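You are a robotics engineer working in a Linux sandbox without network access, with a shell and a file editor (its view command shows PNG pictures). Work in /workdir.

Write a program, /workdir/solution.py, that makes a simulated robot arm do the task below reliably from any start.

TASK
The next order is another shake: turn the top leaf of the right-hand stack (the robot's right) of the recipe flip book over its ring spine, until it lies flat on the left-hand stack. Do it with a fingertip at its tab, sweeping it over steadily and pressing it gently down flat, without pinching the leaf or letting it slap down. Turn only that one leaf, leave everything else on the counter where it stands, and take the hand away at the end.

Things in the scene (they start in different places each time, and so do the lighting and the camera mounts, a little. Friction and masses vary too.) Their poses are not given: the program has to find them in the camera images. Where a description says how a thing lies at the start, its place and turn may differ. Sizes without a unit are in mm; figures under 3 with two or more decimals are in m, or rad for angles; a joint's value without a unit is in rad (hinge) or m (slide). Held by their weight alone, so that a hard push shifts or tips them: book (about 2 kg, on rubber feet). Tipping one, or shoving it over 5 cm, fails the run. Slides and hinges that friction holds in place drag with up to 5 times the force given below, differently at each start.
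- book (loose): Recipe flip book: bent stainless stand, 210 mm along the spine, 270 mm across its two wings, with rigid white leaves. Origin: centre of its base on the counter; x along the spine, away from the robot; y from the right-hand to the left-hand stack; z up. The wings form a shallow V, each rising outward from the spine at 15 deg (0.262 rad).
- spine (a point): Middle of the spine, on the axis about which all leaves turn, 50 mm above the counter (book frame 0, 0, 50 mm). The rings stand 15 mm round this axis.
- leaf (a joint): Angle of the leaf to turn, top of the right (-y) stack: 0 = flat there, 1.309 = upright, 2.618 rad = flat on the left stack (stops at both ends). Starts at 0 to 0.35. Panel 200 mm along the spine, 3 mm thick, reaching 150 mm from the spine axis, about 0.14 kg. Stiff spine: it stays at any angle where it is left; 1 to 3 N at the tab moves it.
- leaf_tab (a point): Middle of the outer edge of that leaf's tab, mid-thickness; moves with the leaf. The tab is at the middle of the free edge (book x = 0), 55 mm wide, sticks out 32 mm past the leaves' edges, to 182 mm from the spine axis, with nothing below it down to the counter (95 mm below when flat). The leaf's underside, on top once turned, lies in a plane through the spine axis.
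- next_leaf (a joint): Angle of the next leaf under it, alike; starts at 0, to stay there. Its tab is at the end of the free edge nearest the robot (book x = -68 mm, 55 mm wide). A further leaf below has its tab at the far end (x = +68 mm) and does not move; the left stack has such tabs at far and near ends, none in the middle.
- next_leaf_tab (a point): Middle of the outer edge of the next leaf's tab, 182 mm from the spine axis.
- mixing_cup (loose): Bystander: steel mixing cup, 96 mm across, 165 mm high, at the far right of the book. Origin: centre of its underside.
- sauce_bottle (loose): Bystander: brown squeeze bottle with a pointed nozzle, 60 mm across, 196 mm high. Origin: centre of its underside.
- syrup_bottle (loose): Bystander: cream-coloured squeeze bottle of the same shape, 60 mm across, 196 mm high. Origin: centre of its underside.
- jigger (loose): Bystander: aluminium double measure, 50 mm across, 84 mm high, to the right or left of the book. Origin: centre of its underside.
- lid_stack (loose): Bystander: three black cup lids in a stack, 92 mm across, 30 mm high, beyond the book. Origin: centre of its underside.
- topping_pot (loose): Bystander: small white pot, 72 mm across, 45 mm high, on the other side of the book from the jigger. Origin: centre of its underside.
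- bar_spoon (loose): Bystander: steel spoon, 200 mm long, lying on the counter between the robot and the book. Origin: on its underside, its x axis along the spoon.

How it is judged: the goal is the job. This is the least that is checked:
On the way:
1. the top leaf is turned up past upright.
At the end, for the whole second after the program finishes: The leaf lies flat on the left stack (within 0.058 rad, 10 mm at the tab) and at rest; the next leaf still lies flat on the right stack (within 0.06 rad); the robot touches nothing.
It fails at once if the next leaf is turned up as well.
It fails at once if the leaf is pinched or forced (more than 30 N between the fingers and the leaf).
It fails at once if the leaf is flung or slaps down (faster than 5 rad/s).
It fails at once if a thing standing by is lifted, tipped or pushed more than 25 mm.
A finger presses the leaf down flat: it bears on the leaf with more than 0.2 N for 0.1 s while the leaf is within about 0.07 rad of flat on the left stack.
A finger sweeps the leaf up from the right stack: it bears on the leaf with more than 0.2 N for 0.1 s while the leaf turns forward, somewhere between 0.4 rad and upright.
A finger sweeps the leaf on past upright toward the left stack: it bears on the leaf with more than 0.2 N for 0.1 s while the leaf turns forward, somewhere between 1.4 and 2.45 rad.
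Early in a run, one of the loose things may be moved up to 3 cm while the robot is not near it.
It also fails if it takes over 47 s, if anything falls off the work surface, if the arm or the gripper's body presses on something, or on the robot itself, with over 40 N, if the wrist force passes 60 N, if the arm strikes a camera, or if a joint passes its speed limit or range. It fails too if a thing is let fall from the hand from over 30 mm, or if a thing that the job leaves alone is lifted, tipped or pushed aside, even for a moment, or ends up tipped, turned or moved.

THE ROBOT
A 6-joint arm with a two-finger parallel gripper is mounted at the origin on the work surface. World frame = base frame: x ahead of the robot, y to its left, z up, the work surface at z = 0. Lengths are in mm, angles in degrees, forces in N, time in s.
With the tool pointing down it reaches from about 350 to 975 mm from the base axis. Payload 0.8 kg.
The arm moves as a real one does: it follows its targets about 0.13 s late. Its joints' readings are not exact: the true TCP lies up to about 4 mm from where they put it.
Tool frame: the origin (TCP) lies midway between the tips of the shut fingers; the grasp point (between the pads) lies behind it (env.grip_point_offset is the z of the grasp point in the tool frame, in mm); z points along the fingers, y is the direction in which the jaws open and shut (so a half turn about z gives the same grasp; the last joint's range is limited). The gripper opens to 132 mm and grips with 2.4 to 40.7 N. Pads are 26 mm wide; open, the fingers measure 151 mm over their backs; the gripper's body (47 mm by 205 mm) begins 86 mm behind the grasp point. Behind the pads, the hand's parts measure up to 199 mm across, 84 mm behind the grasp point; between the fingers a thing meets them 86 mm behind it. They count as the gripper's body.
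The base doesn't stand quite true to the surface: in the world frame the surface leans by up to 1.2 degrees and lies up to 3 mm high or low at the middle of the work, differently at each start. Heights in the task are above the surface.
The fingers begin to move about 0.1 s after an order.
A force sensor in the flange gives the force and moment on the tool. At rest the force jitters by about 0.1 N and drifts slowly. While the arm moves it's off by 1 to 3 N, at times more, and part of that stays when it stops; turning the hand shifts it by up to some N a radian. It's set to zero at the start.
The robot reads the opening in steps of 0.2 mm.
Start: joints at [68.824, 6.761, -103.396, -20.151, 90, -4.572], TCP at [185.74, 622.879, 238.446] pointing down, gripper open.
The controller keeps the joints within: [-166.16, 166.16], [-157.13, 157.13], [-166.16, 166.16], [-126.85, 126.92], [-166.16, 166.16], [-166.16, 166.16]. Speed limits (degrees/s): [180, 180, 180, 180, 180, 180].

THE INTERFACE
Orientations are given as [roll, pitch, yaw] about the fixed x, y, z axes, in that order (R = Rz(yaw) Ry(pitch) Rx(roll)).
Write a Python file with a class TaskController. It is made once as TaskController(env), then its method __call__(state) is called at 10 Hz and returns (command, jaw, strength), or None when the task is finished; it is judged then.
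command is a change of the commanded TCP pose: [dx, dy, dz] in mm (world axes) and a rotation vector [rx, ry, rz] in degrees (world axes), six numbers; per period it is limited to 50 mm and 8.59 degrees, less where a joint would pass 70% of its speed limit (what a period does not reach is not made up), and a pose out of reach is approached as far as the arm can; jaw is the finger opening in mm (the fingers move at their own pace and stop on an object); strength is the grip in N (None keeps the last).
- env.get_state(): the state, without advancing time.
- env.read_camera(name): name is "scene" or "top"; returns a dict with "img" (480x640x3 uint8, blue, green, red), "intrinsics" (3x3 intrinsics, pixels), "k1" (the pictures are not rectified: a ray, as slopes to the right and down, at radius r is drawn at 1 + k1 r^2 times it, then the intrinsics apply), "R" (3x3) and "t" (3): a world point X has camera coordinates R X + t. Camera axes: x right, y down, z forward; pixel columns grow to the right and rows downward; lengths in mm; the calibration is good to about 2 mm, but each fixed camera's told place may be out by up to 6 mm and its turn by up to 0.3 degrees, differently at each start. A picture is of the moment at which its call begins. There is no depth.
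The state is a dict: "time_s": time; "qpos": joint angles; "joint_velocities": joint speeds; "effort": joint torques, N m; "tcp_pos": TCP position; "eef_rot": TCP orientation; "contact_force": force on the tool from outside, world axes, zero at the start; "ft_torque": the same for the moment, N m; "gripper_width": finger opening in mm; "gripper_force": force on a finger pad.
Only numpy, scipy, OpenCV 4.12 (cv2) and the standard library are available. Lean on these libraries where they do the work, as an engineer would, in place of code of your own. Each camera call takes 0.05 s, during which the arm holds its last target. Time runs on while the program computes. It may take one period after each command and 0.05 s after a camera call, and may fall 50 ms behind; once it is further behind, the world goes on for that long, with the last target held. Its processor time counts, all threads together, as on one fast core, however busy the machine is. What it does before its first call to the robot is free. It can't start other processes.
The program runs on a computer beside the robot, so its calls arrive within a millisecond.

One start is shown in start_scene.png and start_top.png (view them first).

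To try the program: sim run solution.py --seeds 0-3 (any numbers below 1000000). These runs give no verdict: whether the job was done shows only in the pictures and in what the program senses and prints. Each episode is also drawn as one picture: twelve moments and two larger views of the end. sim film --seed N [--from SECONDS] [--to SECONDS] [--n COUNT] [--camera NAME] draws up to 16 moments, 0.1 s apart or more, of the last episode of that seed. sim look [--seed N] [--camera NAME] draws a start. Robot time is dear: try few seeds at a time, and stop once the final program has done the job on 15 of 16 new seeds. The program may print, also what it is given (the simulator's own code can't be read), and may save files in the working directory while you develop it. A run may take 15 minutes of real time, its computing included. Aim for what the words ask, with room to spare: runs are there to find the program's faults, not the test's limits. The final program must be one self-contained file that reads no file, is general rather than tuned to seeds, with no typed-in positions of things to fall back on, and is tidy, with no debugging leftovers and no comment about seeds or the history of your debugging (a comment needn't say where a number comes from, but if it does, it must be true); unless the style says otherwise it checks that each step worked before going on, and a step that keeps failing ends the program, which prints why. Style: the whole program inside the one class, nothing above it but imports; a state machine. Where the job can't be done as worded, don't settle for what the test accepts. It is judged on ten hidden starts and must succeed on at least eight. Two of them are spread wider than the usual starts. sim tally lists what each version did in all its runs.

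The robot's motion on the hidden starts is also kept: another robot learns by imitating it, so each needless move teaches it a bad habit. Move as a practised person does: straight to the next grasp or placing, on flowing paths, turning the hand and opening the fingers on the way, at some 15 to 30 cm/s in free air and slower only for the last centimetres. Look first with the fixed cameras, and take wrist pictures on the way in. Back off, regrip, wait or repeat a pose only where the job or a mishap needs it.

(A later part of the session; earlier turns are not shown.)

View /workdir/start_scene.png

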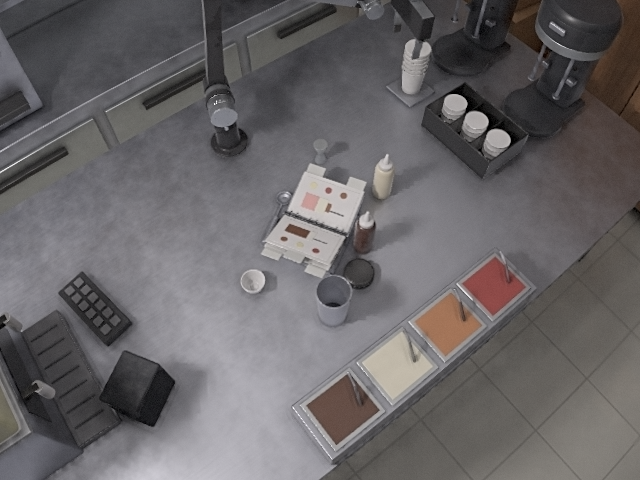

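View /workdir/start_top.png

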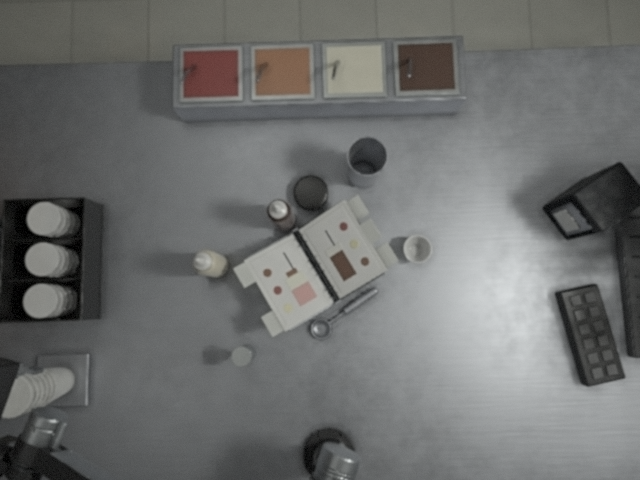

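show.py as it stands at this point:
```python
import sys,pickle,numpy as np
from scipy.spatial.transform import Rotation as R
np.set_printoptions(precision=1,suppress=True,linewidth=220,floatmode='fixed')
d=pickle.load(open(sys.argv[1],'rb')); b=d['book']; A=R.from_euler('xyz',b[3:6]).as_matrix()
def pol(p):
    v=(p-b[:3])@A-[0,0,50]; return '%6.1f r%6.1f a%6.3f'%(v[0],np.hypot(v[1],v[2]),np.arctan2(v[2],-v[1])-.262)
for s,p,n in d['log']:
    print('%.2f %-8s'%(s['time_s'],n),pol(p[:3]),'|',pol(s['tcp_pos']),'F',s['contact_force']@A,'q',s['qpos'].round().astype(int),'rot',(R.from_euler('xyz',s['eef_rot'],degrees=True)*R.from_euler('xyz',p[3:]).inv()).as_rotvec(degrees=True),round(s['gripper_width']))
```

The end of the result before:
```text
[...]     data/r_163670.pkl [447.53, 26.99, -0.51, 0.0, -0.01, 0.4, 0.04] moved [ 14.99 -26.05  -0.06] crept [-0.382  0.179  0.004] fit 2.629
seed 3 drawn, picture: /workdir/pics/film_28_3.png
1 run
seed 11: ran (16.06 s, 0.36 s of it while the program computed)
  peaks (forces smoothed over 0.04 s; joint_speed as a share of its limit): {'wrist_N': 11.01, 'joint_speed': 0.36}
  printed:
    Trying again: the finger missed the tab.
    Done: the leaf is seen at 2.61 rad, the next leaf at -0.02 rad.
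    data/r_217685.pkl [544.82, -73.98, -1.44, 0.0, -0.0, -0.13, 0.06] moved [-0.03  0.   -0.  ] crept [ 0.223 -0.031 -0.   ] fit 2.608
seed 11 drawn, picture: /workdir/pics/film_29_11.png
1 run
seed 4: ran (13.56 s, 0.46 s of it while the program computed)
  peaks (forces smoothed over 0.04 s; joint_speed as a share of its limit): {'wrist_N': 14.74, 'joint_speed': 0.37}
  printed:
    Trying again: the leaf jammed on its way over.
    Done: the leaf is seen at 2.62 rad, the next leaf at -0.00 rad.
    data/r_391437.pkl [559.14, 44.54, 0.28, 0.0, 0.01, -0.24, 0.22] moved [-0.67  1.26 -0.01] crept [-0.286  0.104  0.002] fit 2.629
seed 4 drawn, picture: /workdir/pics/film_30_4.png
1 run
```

```bash
cd /workdir; sim run solution.py --seeds 100-107
```

```text
seed 100: ran (10.87 s, 0.27 s of it while the program computed)
  peaks (forces smoothed over 0.04 s; joint_speed as a share of its limit): {'wrist_N': 9.73, 'joint_speed': 0.33}
  printed:
    Done: the leaf is seen at 2.61 rad, the next leaf at -0.00 rad.
seed 101: ran (11.45 s, 0.25 s of it while the program computed)
  peaks (forces smoothed over 0.04 s; joint_speed as a share of its limit): {'wrist_N': 8.77, 'joint_speed': 0.21}
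  printed:
    Done: the leaf is seen at 2.62 rad, the next leaf at -0.00 rad.
seed 102: ran (11.56 s, 0.26 s of it while the program computed)
  peaks (forces smoothed over 0.04 s; joint_speed as a share of its limit): {'wrist_N': 11.2, 'joint_speed': 0.35}
  printed:
    Done: the leaf is seen at 2.61 rad, the next leaf at -0.02 rad.
seed 103: ran (11.35 s, 0.25 s of it while the program computed)
  peaks (forces smoothed over 0.04 s; joint_speed as a share of its limit): {'wrist_N': 11.37, 'joint_speed': 0.24}
  printed:
    Done: the leaf is seen at 2.62 rad, the next leaf at -0.00 rad.
seed 104: ran (10.35 s, 0.25 s of it while the program computed)
  peaks (forces smoothed over 0.04 s; joint_speed as a share of its limit): {'wrist_N': 11.74, 'joint_speed': 0.35}
  printed:
    Done: the leaf is seen at 2.61 rad, the next leaf at -0.00 rad.
seed 105: ran (10.56 s, 0.26 s of it while the program computed)
  peaks (forces smoothed over 0.04 s; joint_speed as a share of its limit): {'wrist_N': 9.26, 'joint_speed': 0.2}
  printed:
    Done: the leaf is seen at 2.59 rad, the next leaf at -0.00 rad.
seed 106: ran (11.37 s, 0.28 s of it while the program computed)
  peaks (forces smoothed over 0.04 s; joint_speed as a share of its limit): {'wrist_N': 11.63, 'joint_speed': 0.24}
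  printed:
    Done: the leaf is seen at 2.61 rad, the next leaf at 0.01 rad.
seed 107: ran (11.27 s, 0.27 s of it while the program computed)
  peaks (forces smoothed over 0.04 s; joint_speed as a share of its limit): {'wrist_N': 11.41, 'joint_speed': 0.24}
  printed:
    Done: the leaf is seen at 2.62 rad, the next leaf at -0.00 rad.
seed 100 drawn, picture: /workdir/pics/film_38_100.png
seed 101 drawn, picture: /workdir/pics/film_38_101.png
seed 102 drawn, picture: /workdir/pics/film_38_102.png
seed 103 drawn, picture: /workdir/pics/film_38_103.png
seed 104 drawn, picture: /workdir/pics/film_38_104.png
seed 105 drawn, picture: /workdir/pics/film_38_105.png
seed 106 drawn, picture: /workdir/pics/film_38_106.png
seed 107 drawn, picture: /workdir/pics/film_38_107.png
8 run
```

```bash
cd /workdir; cat > mont.py <<'E'
import cv2,sys,numpy as np
T=[]
for f in sys.argv[1:]:
    a=cv2.imread(f); s=a[:225,:300][55:190,80:230]; e=a[450:675,900:][55:190,80:230]
    z=lambda i:cv2.resize(i,(333,300),interpolation=cv2.INTER_CUBIC)
    T.append(np.hstack([z(s),z(cv2.convertScaleAbs(cv2.absdiff(s,e),alpha=4)),z(a[675+110:675+380,760:1060])]))
cv2.imwrite('pics/z.png',np.vstack([np.hstack(T[k:k+2]) for k in range(0,len(T),2)]))
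E
python3 mont.py pics/film_38_10*.png; sim film --seed 102 --from 3.8 --to 9.2 --n 12 --camera top
```

View /workdir/pics/z.png

```text
picture: /workdir/pics/part_1_102.png
```

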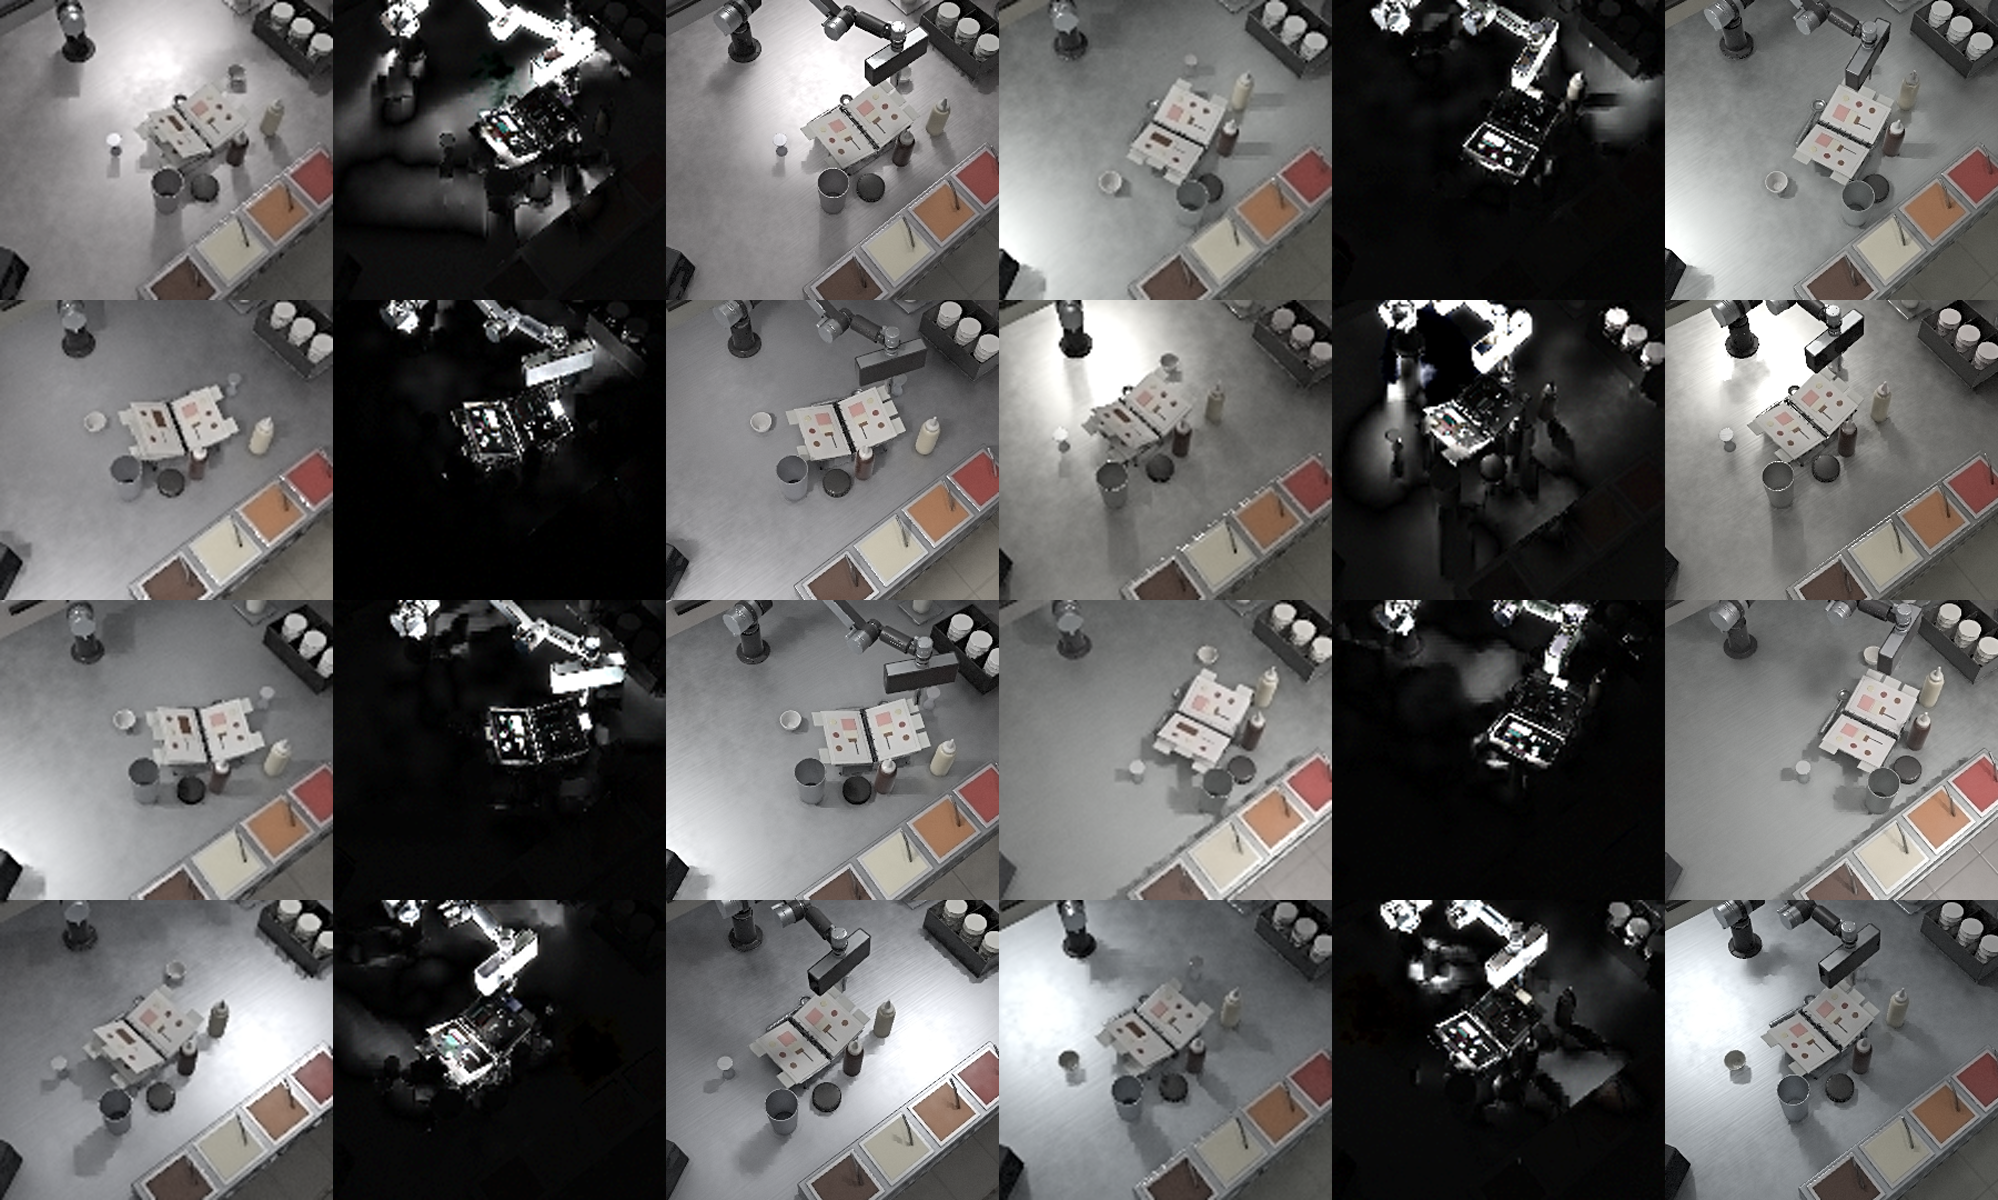

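View /workdir/pics/part_1_102.png

```bash
cd /workdir; sim film --seed 102 --from 4.4 --to 9.0 --n 6 --camera scene; python3 -c "
import cv2,glob
for f in glob.glob('pics/part*102.png'): print(f,cv2.imread(f).shape)"
```

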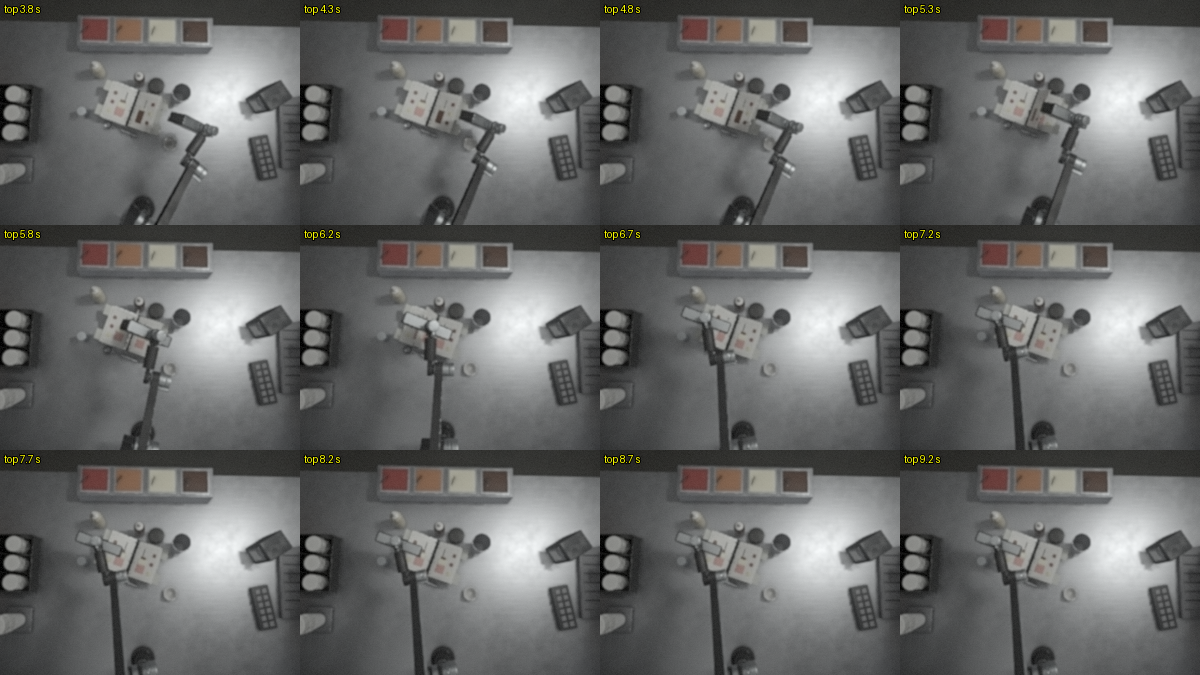

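```text
picture: /workdir/pics/part_2_102.png
pics/part_2_102.png (600, 1200, 3)
pics/part_1_102.png (675, 1200, 3)
```

```bash
cd /workdir; sim run solution.py --seeds 108-115 | tee out.txt | grep -v drawn; python3 mont.py $(grep -o '/workdir/pics/.*png' out.txt); sim tally
```

View /workdir/pics/z.png

```text
seed 108: ran (11.38 s, 0.28 s of it while the program computed)
  peaks (forces smoothed over 0.04 s; joint_speed as a share of its limit): {'wrist_N': 13.23, 'joint_speed': 0.25}
  printed:
    Done: the leaf is seen at 2.64 rad, the next leaf at -0.00 rad.
seed 109: ran (11.28 s, 0.28 s of it while the program computed)
  peaks (forces smoothed over 0.04 s; joint_speed as a share of its limit): {'wrist_N': 12.04, 'joint_speed': 0.25}
  printed:
    Done: the leaf is seen at 2.59 rad, the next leaf at -0.00 rad.
seed 110: ran (11.23 s, 0.33 s of it while the program computed)
  peaks (forces smoothed over 0.04 s; joint_speed as a share of its limit): {'wrist_N': 6.75, 'joint_speed': 0.23}
  printed:
    Done: the leaf is seen at 2.61 rad, the next leaf at -0.00 rad.
seed 111: ran (11.3 s, 0.3 s of it while the program computed)
  peaks (forces smoothed over 0.04 s; joint_speed as a share of its limit): {'wrist_N': 14.19, 'joint_speed': 0.25}
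  printed:
    Done: the leaf is seen at 2.61 rad, the next leaf at -0.05 rad.
seed 112: ran (11.27 s, 0.28 s of it while the program computed)
  peaks (forces smoothed over 0.04 s; joint_speed as a share of its limit): {'wrist_N': 8.88, 'joint_speed': 0.23}
  printed:
    Done: the leaf is seen at 2.65 rad, the next leaf at 0.01 rad.
seed 113: ran (11.17 s, 0.27 s of it while the program computed)
  peaks (forces smoothed over 0.04 s; joint_speed as a share of its limit): {'wrist_N': 10.6, 'joint_speed': 0.28}
  printed:
    Done: the leaf is seen at 2.61 rad, the next leaf at -0.00 rad.
seed 114: ran (12.17 s, 0.27 s of it while the program computed)
  peaks (forces smoothed over 0.04 s; joint_speed as a share of its limit): {'wrist_N': 9.62, 'joint_speed': 0.25}
  printed:
    Done: the leaf is seen at 2.62 rad, the next leaf at 0.01 rad.
seed 115: ran (12.77 s, 0.27 s of it while the program computed)
  peaks (forces smoothed over 0.04 s; joint_speed as a share of its limit): {'wrist_N': 16.14, 'joint_speed': 0.26}
  printed:
    Done: the leaf is seen at 2.62 rad, the next leaf at -0.00 rad.
8 run
version 1, probe.py: 16 runs, on seeds 0-15; peak wrist force 3 N, highest fall 0 mm, largest shift of a thing to be left alone 0 mm
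version 2, dev.py: 1 runs, on seeds 0; peak wrist force 15 N, highest fall 0 mm, largest shift of a thing to be left alone 0 mm
version 3, dev.py: 3 runs, on seeds 1,5,8; peak wrist force 1 N, highest fall 0 mm, largest shift of a thing to be left alone 0 mm
version 4, dev.py: 3 runs, on seeds 1,5,8; peak wrist force 17 N, highest fall 0 mm, largest shift of a thing to be left alone 0 mm
version 5, dev.py: 4 runs, on seeds 1,8,13,15; peak wrist force 15 N, highest fall 0 mm, largest shift of a thing to be left alone 0 mm
version 6, f_moved.py: 1 runs, on seeds 3; peak wrist force 11 N, highest fall 0 mm, largest shift of a thing to be left alone 0 mm
version 7, f_miss.py: 1 runs, on seeds 11; peak wrist force 11 N, highest fall 0 mm, largest shift of a thing to be left alone 0 mm
version 8, f_abort.py: 1 runs, on seeds 4; peak wrist force 15 N, highest fall 0 mm, largest shift of a thing to be left alone 0 mm
version 9, solution.py as it stands: 16 runs, on seeds 100-115; peak wrist force 16 N, highest fall 0 mm, largest shift of a thing to be left alone 0 mm
```

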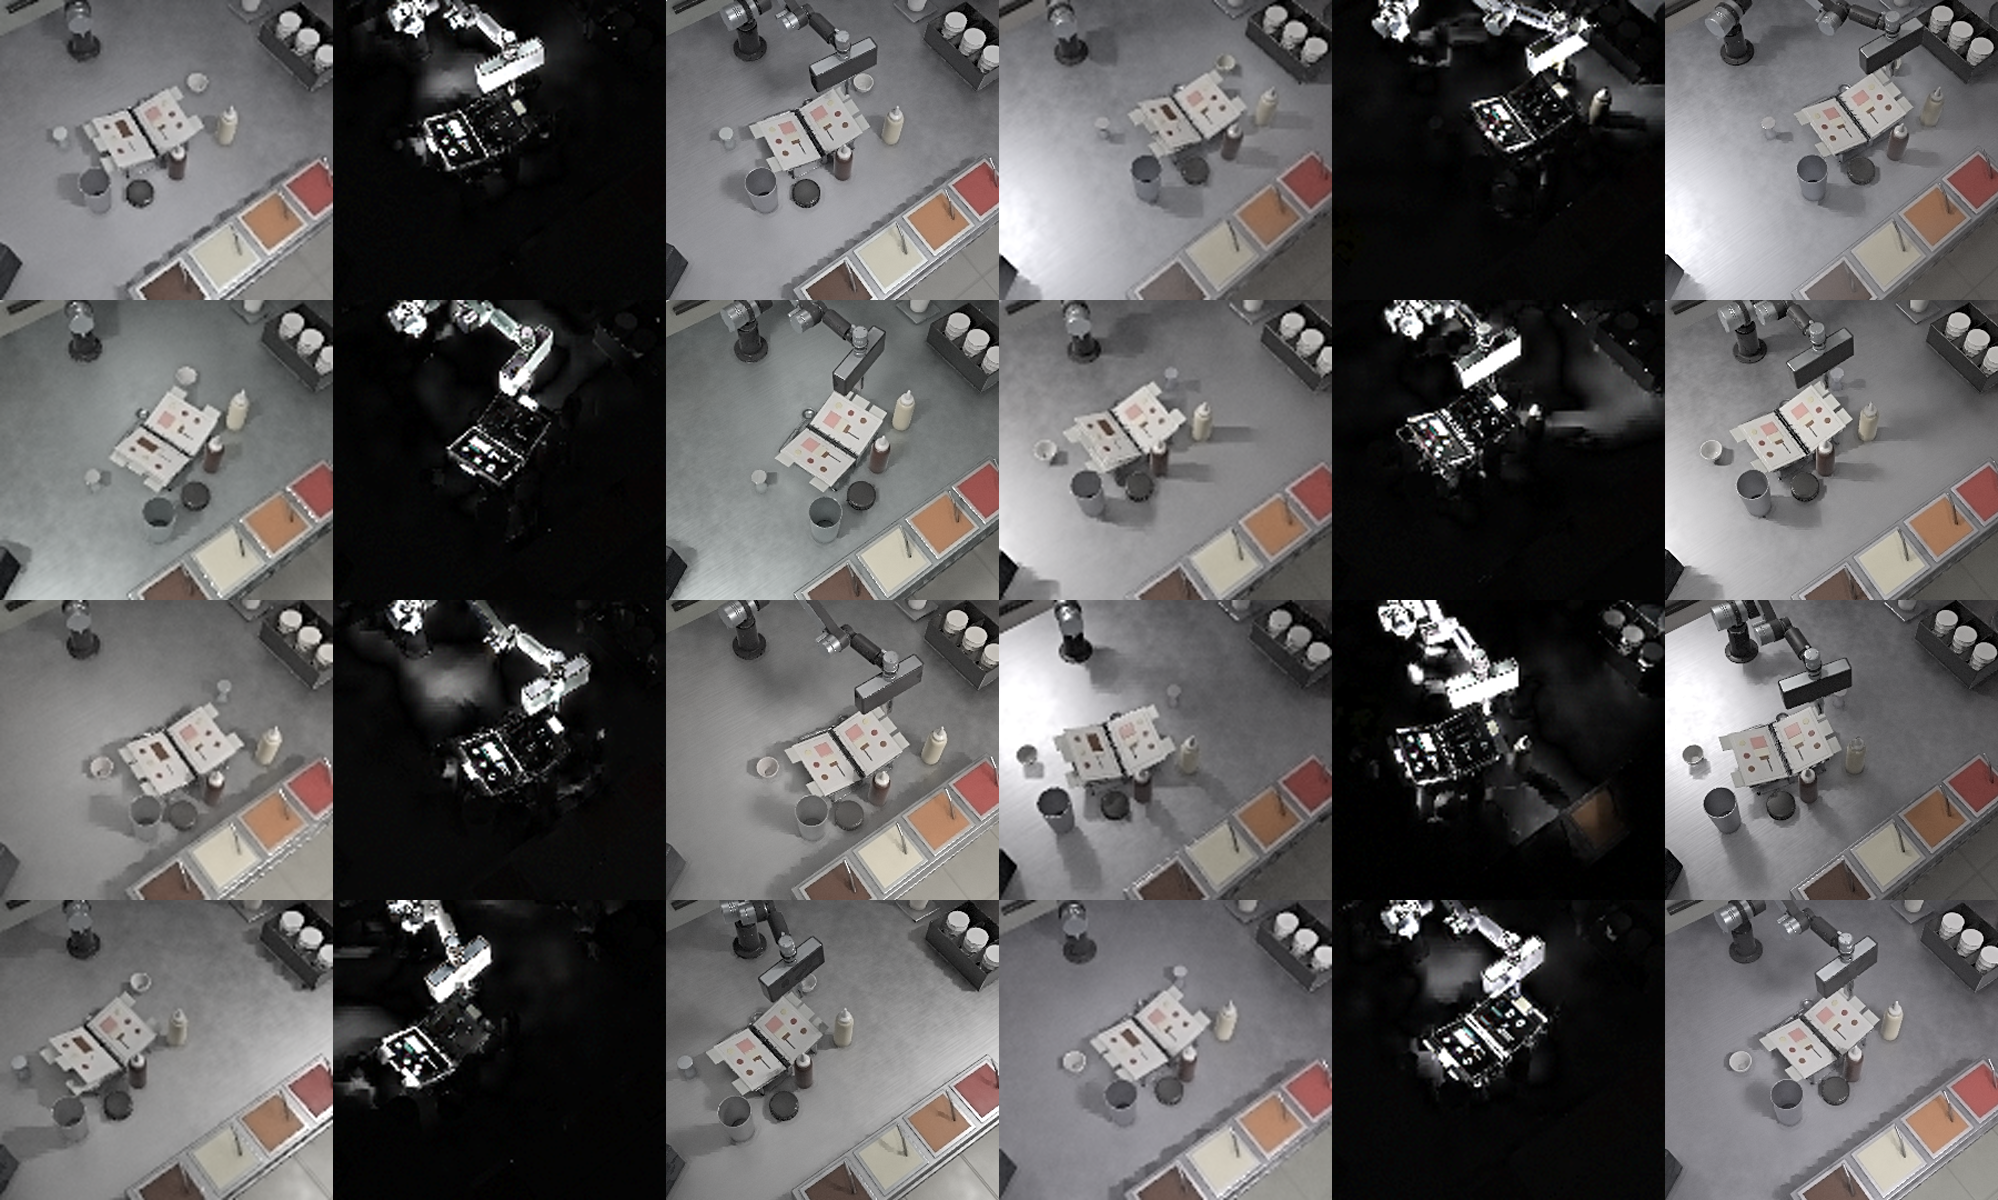

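```bash
cd /workdir; f=$(sim film --seed 115 --from 0 --to 11 --n 12 --camera scene | grep -o '/workdir.*png'); python3 -c "
import cv2,numpy as np
a=cv2.imread('$f'); F=[a[225*(k//4):,300*(k%4):][80:170,90:200] for k in range(12)]
z=lambda i:cv2.resize(i,None,fx=3,fy=3,interpolation=cv2.INTER_CUBIC)
T=[np.vstack([z(f),z(cv2.convertScaleAbs(cv2.absdiff(f,F[0]),alpha=4))]) for f in F]
cv2.imwrite('pics/z.png',np.vstack([np.hstack(T[:6]),np.hstack(T[6:])]))"
```

View /workdir/pics/z.png

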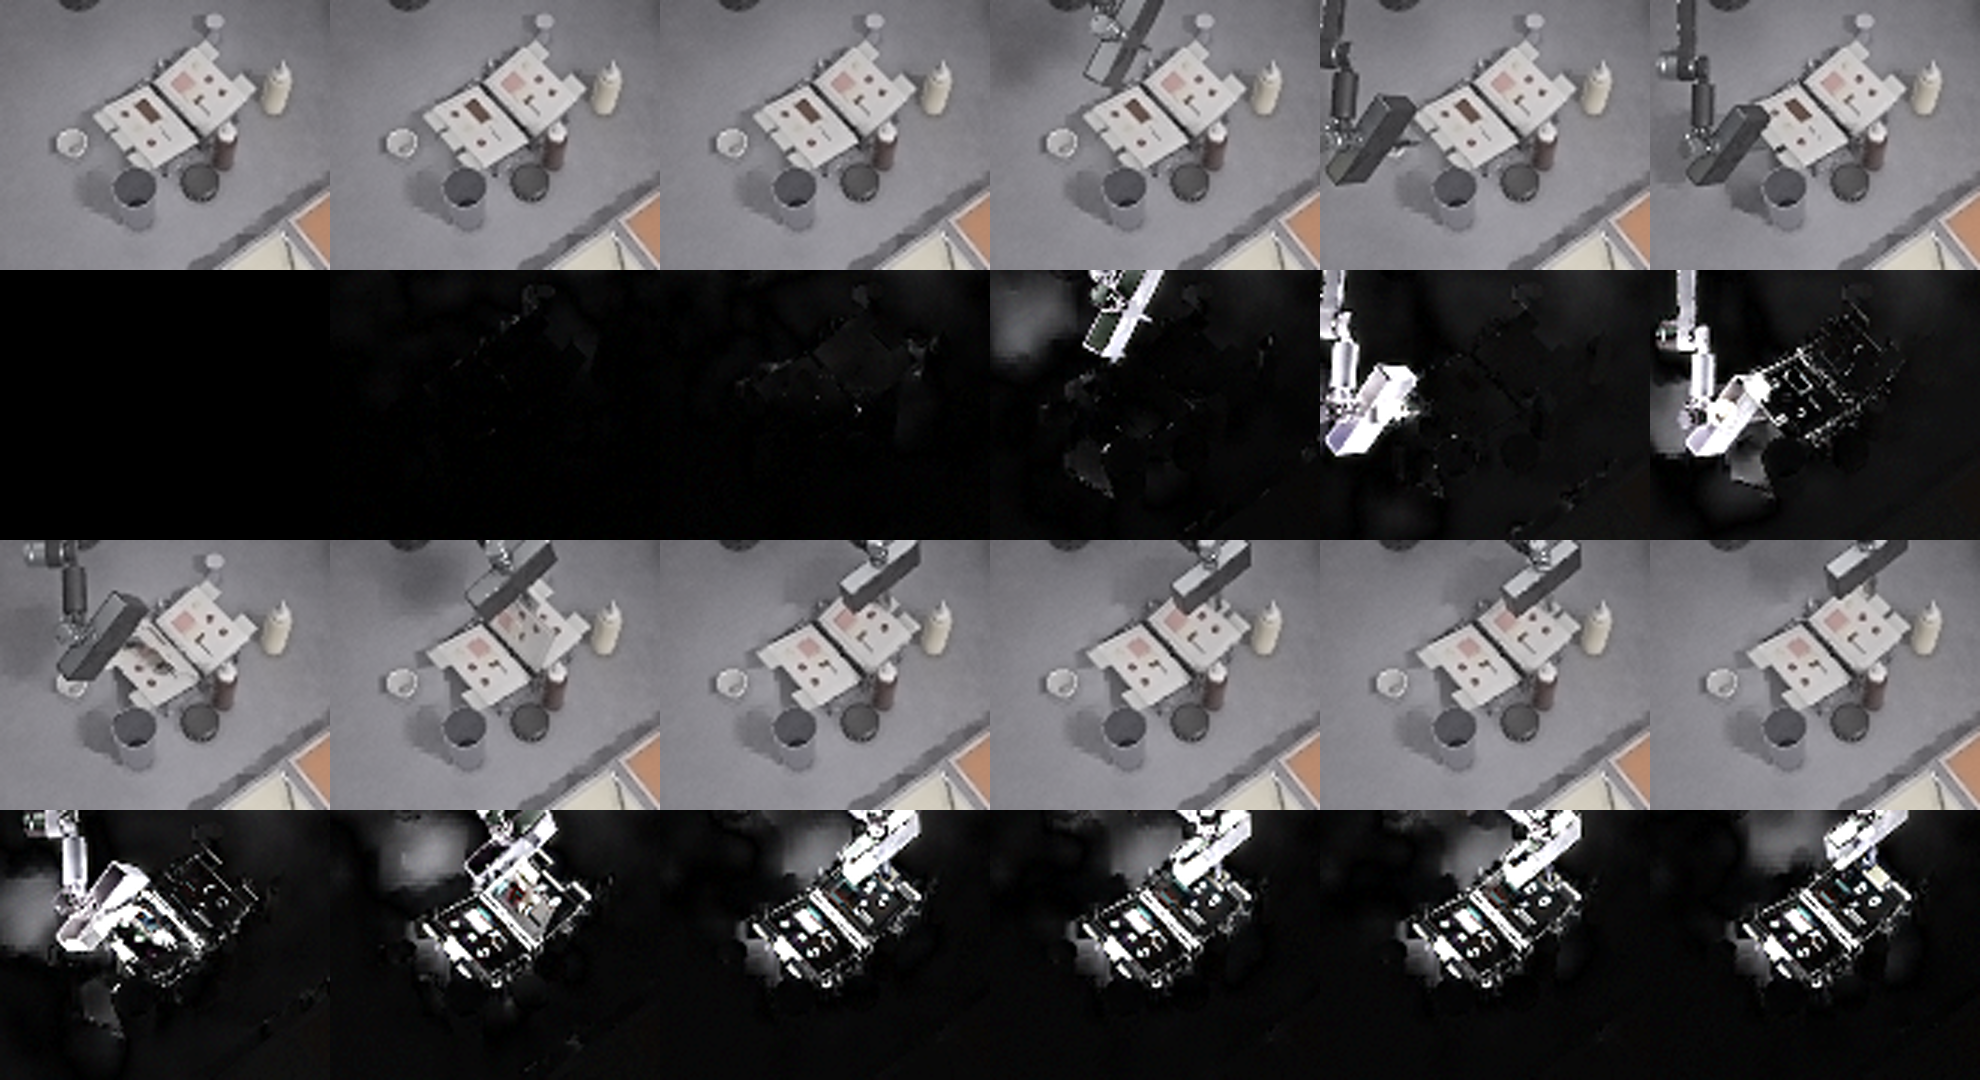

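```bash
cd /workdir; cat solution.py wrap.txt > dev.py; sim run dev.py --seeds 115 | tee out.txt; python3 show.py $(grep -o 'data/r_[0-9]*.pkl' out.txt) | tail -n +38 | cut -c1-82
```

```text
seed 115: ran (12.87 s, 0.28 s of it while the program computed)
  peaks (forces smoothed over 0.04 s; joint_speed as a share of its limit): {'wrist_N': 16.14, 'joint_speed': 0.26}
  printed:
    Done: the leaf is seen at 2.62 rad, the next leaf at -0.00 rad.
    data/r_820835.pkl [496.75, -20.14, -0.75, -0.0, 0.0, 0.08, 0.01] moved [-0.01  0.    0.  ] crept [8.3400e-01 1.1303e+01 1.0000e-03] fit 2.625
seed 115 drawn, picture: /workdir/pics/film_47_115.png
1 run
3.85 enter      -3.8 r 249.5 a 0.164 |   -6.1 r 265.7 a 0.390 F [ 1.7 -2.2  2.2] q
3.95 enter      -2.9 r 238.8 a 0.059 |   -1.2 r 262.1 a 0.299 F [ 1.3 -1.3  1.2] q
4.05 enter      -2.3 r 226.4 a-0.035 |    0.3 r 261.1 a 0.197 F [ 1.3 -0.8  0.4] q
4.15 enter      -2.0 r 213.2 a-0.108 |   -1.4 r 250.6 a 0.091 F [-0.9 -1.4 -0.4] q
4.25 enter      -1.9 r 199.9 a-0.155 |   -0.4 r 236.4 a 0.003 F [ 1.5 -0.4 -0.1] q
4.35 enter      -1.9 r 189.7 a-0.174 |   -2.4 r 224.8 a-0.073 F [ 1.9 -1.1  0.0] q
4.45 lift       -1.9 r 185.7 a-0.168 |   -2.0 r 210.7 a-0.121 F [ 0.9 -0.8  0.5] q
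4.55 lift       -1.9 r 185.4 a-0.138 |   -0.3 r 198.1 a-0.148 F [ 1.3 -0.5  1.6] q
4.65 lift       -1.9 r 185.0 a-0.106 |   -0.5 r 187.1 a-0.169 F [ 2.3 -0.7 -0.3] q
4.75 lift       -1.9 r 184.7 a-0.074 |    0.3 r 180.6 a-0.159 F [ 1.2 -1.1 -0.6] q
4.85 lift       -1.9 r 184.2 a-0.038 |    2.7 r 178.4 a-0.118 F [ 1.9 -1.0  1.4] q
4.95 lift       -1.9 r 183.6 a 0.011 |    0.3 r 176.9 a-0.096 F [ 5.1 -2.7 -5.2] q
5.05 lift       -1.9 r 182.7 a 0.078 |   -3.9 r 176.0 a-0.070 F [ 3.4 -2.4 -4.8] q
5.15 lift       -1.9 r 181.5 a 0.163 |   -6.3 r 179.0 a-0.025 F [ 2.5 -2.2 -6.2] q
5.25 lift       -1.9 r 180.2 a 0.251 |   -6.9 r 182.0 a 0.045 F [ 1.2 -2.5 -5.2] q
5.35 lift       -1.9 r 178.7 a 0.340 |   -6.5 r 181.4 a 0.132 F [-0.1 -3.6 -5.5] q
5.45 lift       -1.9 r 177.1 a 0.429 |   -6.0 r 180.7 a 0.224 F [ 0.2 -1.9 -4.6] q
5.55 lift       -1.8 r 175.4 a 0.519 |   -5.1 r 179.5 a 0.318 F [-1.6 -1.6 -5.2] q
5.65 lift       -1.8 r 173.6 a 0.610 |   -1.7 r 180.3 a 0.418 F [-0.1 -2.2 -5.6] q
5.75 sweep      -1.8 r 171.9 a 0.702 |   -0.3 r 180.6 a 0.508 F [-0.6 -4.0 -4.5] q
5.90 sweep      -1.8 r 170.1 a 0.795 |    0.1 r 179.4 a 0.612 F [-0.8 -7.3 -1.7] q
6.00 sweep      -1.8 r 168.3 a 0.889 |    0.8 r 178.1 a 0.685 F [-1.0 -7.2  1.3] q
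6.10 sweep      -1.8 r 166.6 a 0.983 |    2.1 r 176.1 a 0.780 F [-0.3 -7.1  1.5] q
6.20 sweep      -1.8 r 164.8 a 1.079 |    3.2 r 174.4 a 0.876 F [-0.5 -5.8  1.3] q
6.30 sweep      -1.7 r 163.1 a 1.176 |    4.1 r 173.3 a 0.969 F [-1.1 -6.9  3.8] q
6.40 sweep      -1.7 r 161.3 a 1.274 |    5.1 r 171.8 a 1.066 F [-0.4 -6.0  4.0] q
6.50 sweep      -1.7 r 159.6 a 1.373 |    6.0 r 170.3 a 1.163 F [-1.1 -6.6  3.3] q
6.60 sweep      -1.7 r 157.9 a 1.473 |    6.7 r 168.9 a 1.261 F [ 0.4 -5.5  4.6] q
6.70 sweep      -1.7 r 156.3 a 1.574 |    7.4 r 167.5 a 1.360 F [-1.4 -4.2  4.3] q
6.80 sweep      -1.7 r 154.6 a 1.676 |    8.1 r 166.3 a 1.460 F [-0.1 -5.1  4.6] q
6.90 sweep      -1.6 r 153.1 a 1.779 |    8.7 r 165.1 a 1.561 F [ 0.5 -4.3  5.4] q
7.00 sweep      -1.6 r 151.5 a 1.884 |    9.2 r 164.1 a 1.664 F [ 0.9 -4.0  5.2] q
7.10 sweep      -1.6 r 150.0 a 1.989 |    9.3 r 164.2 a 1.760 F [-1.2 -3.5  5.3] q
7.20 sweep      -1.6 r 148.6 a 2.096 |    9.6 r 163.8 a 1.865 F [-0.1 -1.4  6.1] q
7.30 sweep      -1.6 r 147.4 a 2.203 |   10.1 r 162.9 a 1.966 F [-0.2 -2.1  6.2] q
7.40 sweep      -1.6 r 146.2 a 2.305 |   10.6 r 162.0 a 2.071 F [0.2 0.4 7.2] q [ 
7.50 sweep      -1.6 r 145.5 a 2.377 |   10.9 r 161.3 a 2.176 F [0.0 0.4 6.3] q [ 
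7.60 sweep      -1.6 r 145.1 a 2.425 |   10.8 r 161.1 a 2.276 F [1.3 1.1 6.9] q [ 
7.70 sweep      -1.6 r 144.8 a 2.457 |   10.8 r 161.1 a 2.352 F [0.6 1.7 4.7] q [ 
7.80 sweep      -1.6 r 144.6 a 2.479 |   10.8 r 161.0 a 2.404 F [0.8 1.4 4.9] q [ 
7.90 press      -1.6 r 144.5 a 2.494 |   10.8 r 161.0 a 2.438 F [1.2 1.4 5.6] q [ 
8.00 press      -1.6 r 144.4 a 2.504 |   10.8 r 160.8 a 2.461 F [1.7 1.6 6.0] q [ 
8.10 press      -1.6 r 144.4 a 2.514 |   10.8 r 160.8 a 2.476 F [1.1 1.0 5.7] q [ 
8.20 press      -1.6 r 144.3 a 2.520 |   10.8 r 160.8 a 2.487 F [1.0 1.6 5.4] q [ 
8.30 press      -1.6 r 144.3 a 2.527 |   10.8 r 160.8 a 2.496 F [1.3 1.2 6.0] q [ 
8.40 press      -1.6 r 144.2 a 2.534 |   10.8 r 160.8 a 2.504 F [0.6 1.4 6.1] q [ 
8.50 press      -1.6 r 144.2 a 2.541 |   10.8 r 160.7 a 2.510 F [0.7 1.3 5.7] q [ 
8.60 press      -1.6 r 144.1 a 2.548 |   10.8 r 160.8 a 2.517 F [0.7 1.2 5.6] q [ 
8.70 press      -1.6 r 144.1 a 2.555 |   10.8 r 160.8 a 2.523 F [0.9 1.5 5.6] q [ 
8.80 press      -1.6 r 144.0 a 2.562 |   10.8 r 160.7 a 2.530 F [0.6 1.6 5.2] q [ 
8.90 press      -1.6 r 144.0 a 2.569 |   10.8 r 160.7 a 2.536 F [1.8 1.5 5.7] q [ 
9.00 press      -1.6 r 143.9 a 2.576 |   10.8 r 160.7 a 2.543 F [0.9 1.3 6.1] q [ 
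9.10 press      -1.6 r 143.9 a 2.583 |   10.8 r 160.7 a 2.549 F [0.9 1.7 5.3] q [ 
9.20 press      -1.6 r 143.9 a 2.590 |   10.8 r 160.6 a 2.556 F [1.0 1.9 5.7] q [ 
9.30 press      -1.6 r 143.8 a 2.597 |   10.8 r 160.6 a 2.562 F [0.7 1.6 5.7] q [ 
9.40 press      -1.6 r 143.8 a 2.604 |   10.8 r 160.6 a 2.569 F [0.9 1.6 5.5] q [ 
9.50 press      -1.6 r 143.8 a 2.610 |   10.8 r 160.6 a 2.575 F [0.8 1.6 5.6] q [ 
9.60 press      -1.6 r 143.7 a 2.617 |   10.8 r 160.6 a 2.582 F [1.1 2.3 5.5] q [ 
9.70 press      -1.6 r 143.7 a 2.624 |   10.8 r 160.6 a 2.588 F [0.9 1.8 5.5] q [ 
9.80 press      -1.6 r 143.7 a 2.631 |   10.8 r 160.6 a 2.594 F [0.7 1.8 5.5] q [ 
9.90 press      -1.6 r 143.7 a 2.638 |   10.8 r 160.6 a 2.601 F [0.6 1.5 5.2] q [ 
10.00 press      -1.6 r 143.6 a 2.645 |   10.8 r 160.6 a 2.607 F [0.8 1.9 5.6] q [
10.10 press      -1.6 r 143.6 a 2.650 |   11.0 r 160.6 a 2.611 F [-1.9  1.3  9.1] 
10.20 withdraw   -1.6 r 144.1 a 2.626 |   11.2 r 160.7 a 2.612 F [-5.9  0.6 13.2] 
10.30 withdraw   -1.6 r 145.6 a 2.571 |   11.2 r 160.7 a 2.613 F [-6.8  0.3 14.3] 
10.40 withdraw   -1.6 r 149.2 a 2.482 |   10.8 r 160.7 a 2.610 F [2.5 2.4 5.4] q [
10.50 withdraw   -1.7 r 156.0 a 2.365 |    4.6 r 156.4 a 2.608 F [2.2 2.2 1.2] q [
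10.60 withdraw   -1.7 r 166.9 a 2.239 |   -2.0 r 152.1 a 2.573 F [ 1.1  1.8 -0.1] 
10.70 withdraw   -1.8 r 177.6 a 2.148 |   -2.4 r 154.4 a 2.466 F [ 1.3  2.7 -1.2] 
10.80 withdraw   -1.8 r 186.1 a 2.089 |   -1.3 r 161.7 a 2.336 F [ 2.1  1.6 -0.4] 
10.90 withdraw   -1.9 r 191.4 a 2.057 |   -0.7 r 171.1 a 2.230 F [ 1.7  1.3 -0.9] 
11.00 withdraw   -1.9 r 193.2 a 2.046 |   -0.8 r 179.5 a 2.161 F [ 0.7  1.1 -0.4] 
11.10 inspect    -1.9 r 193.2 a 2.046 |   -0.8 r 185.0 a 2.119 F [1.1 1.6 0.9] q [
```

```bash
cd /workdir; mkdir -p dev; mv dev.py f_*.py probe.py tri.py tv*.py te.py vis.py end.py show.py mont.py util.py wrap.txt out.txt data dev/; python3 -c "
import ast;print([type(n).__name__ for n in ast.parse(open('solution.py').read()).body])"; grep -n -i -E 'seed|open\(|pickle|debug|print\(' solution.py; wc -l solution.py; sim tally | tail -2
```

```text
['Import', 'Import', 'ImportFrom', 'ImportFrom', 'ImportFrom', 'ImportFrom', 'ClassDef']
184:            print(f"Done: the leaf is seen at {angle:.2f} rad, the next leaf at {next_angle:.2f} rad.")
189:        print(f"Trying again: {reason}.")
203:        print(f"Stopped: {reason}.")
450 solution.py
version 9, solution.py as it stands: 16 runs, on seeds 100-115; peak wrist force 16 N, highest fall 0 mm, largest shift of a thing to be left alone 0 mm
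version 10, dev.py: 1 runs, on seeds 115; peak wrist force 16 N, highest fall 0 mm, largest shift of a thing to be left alone 0 mm
```

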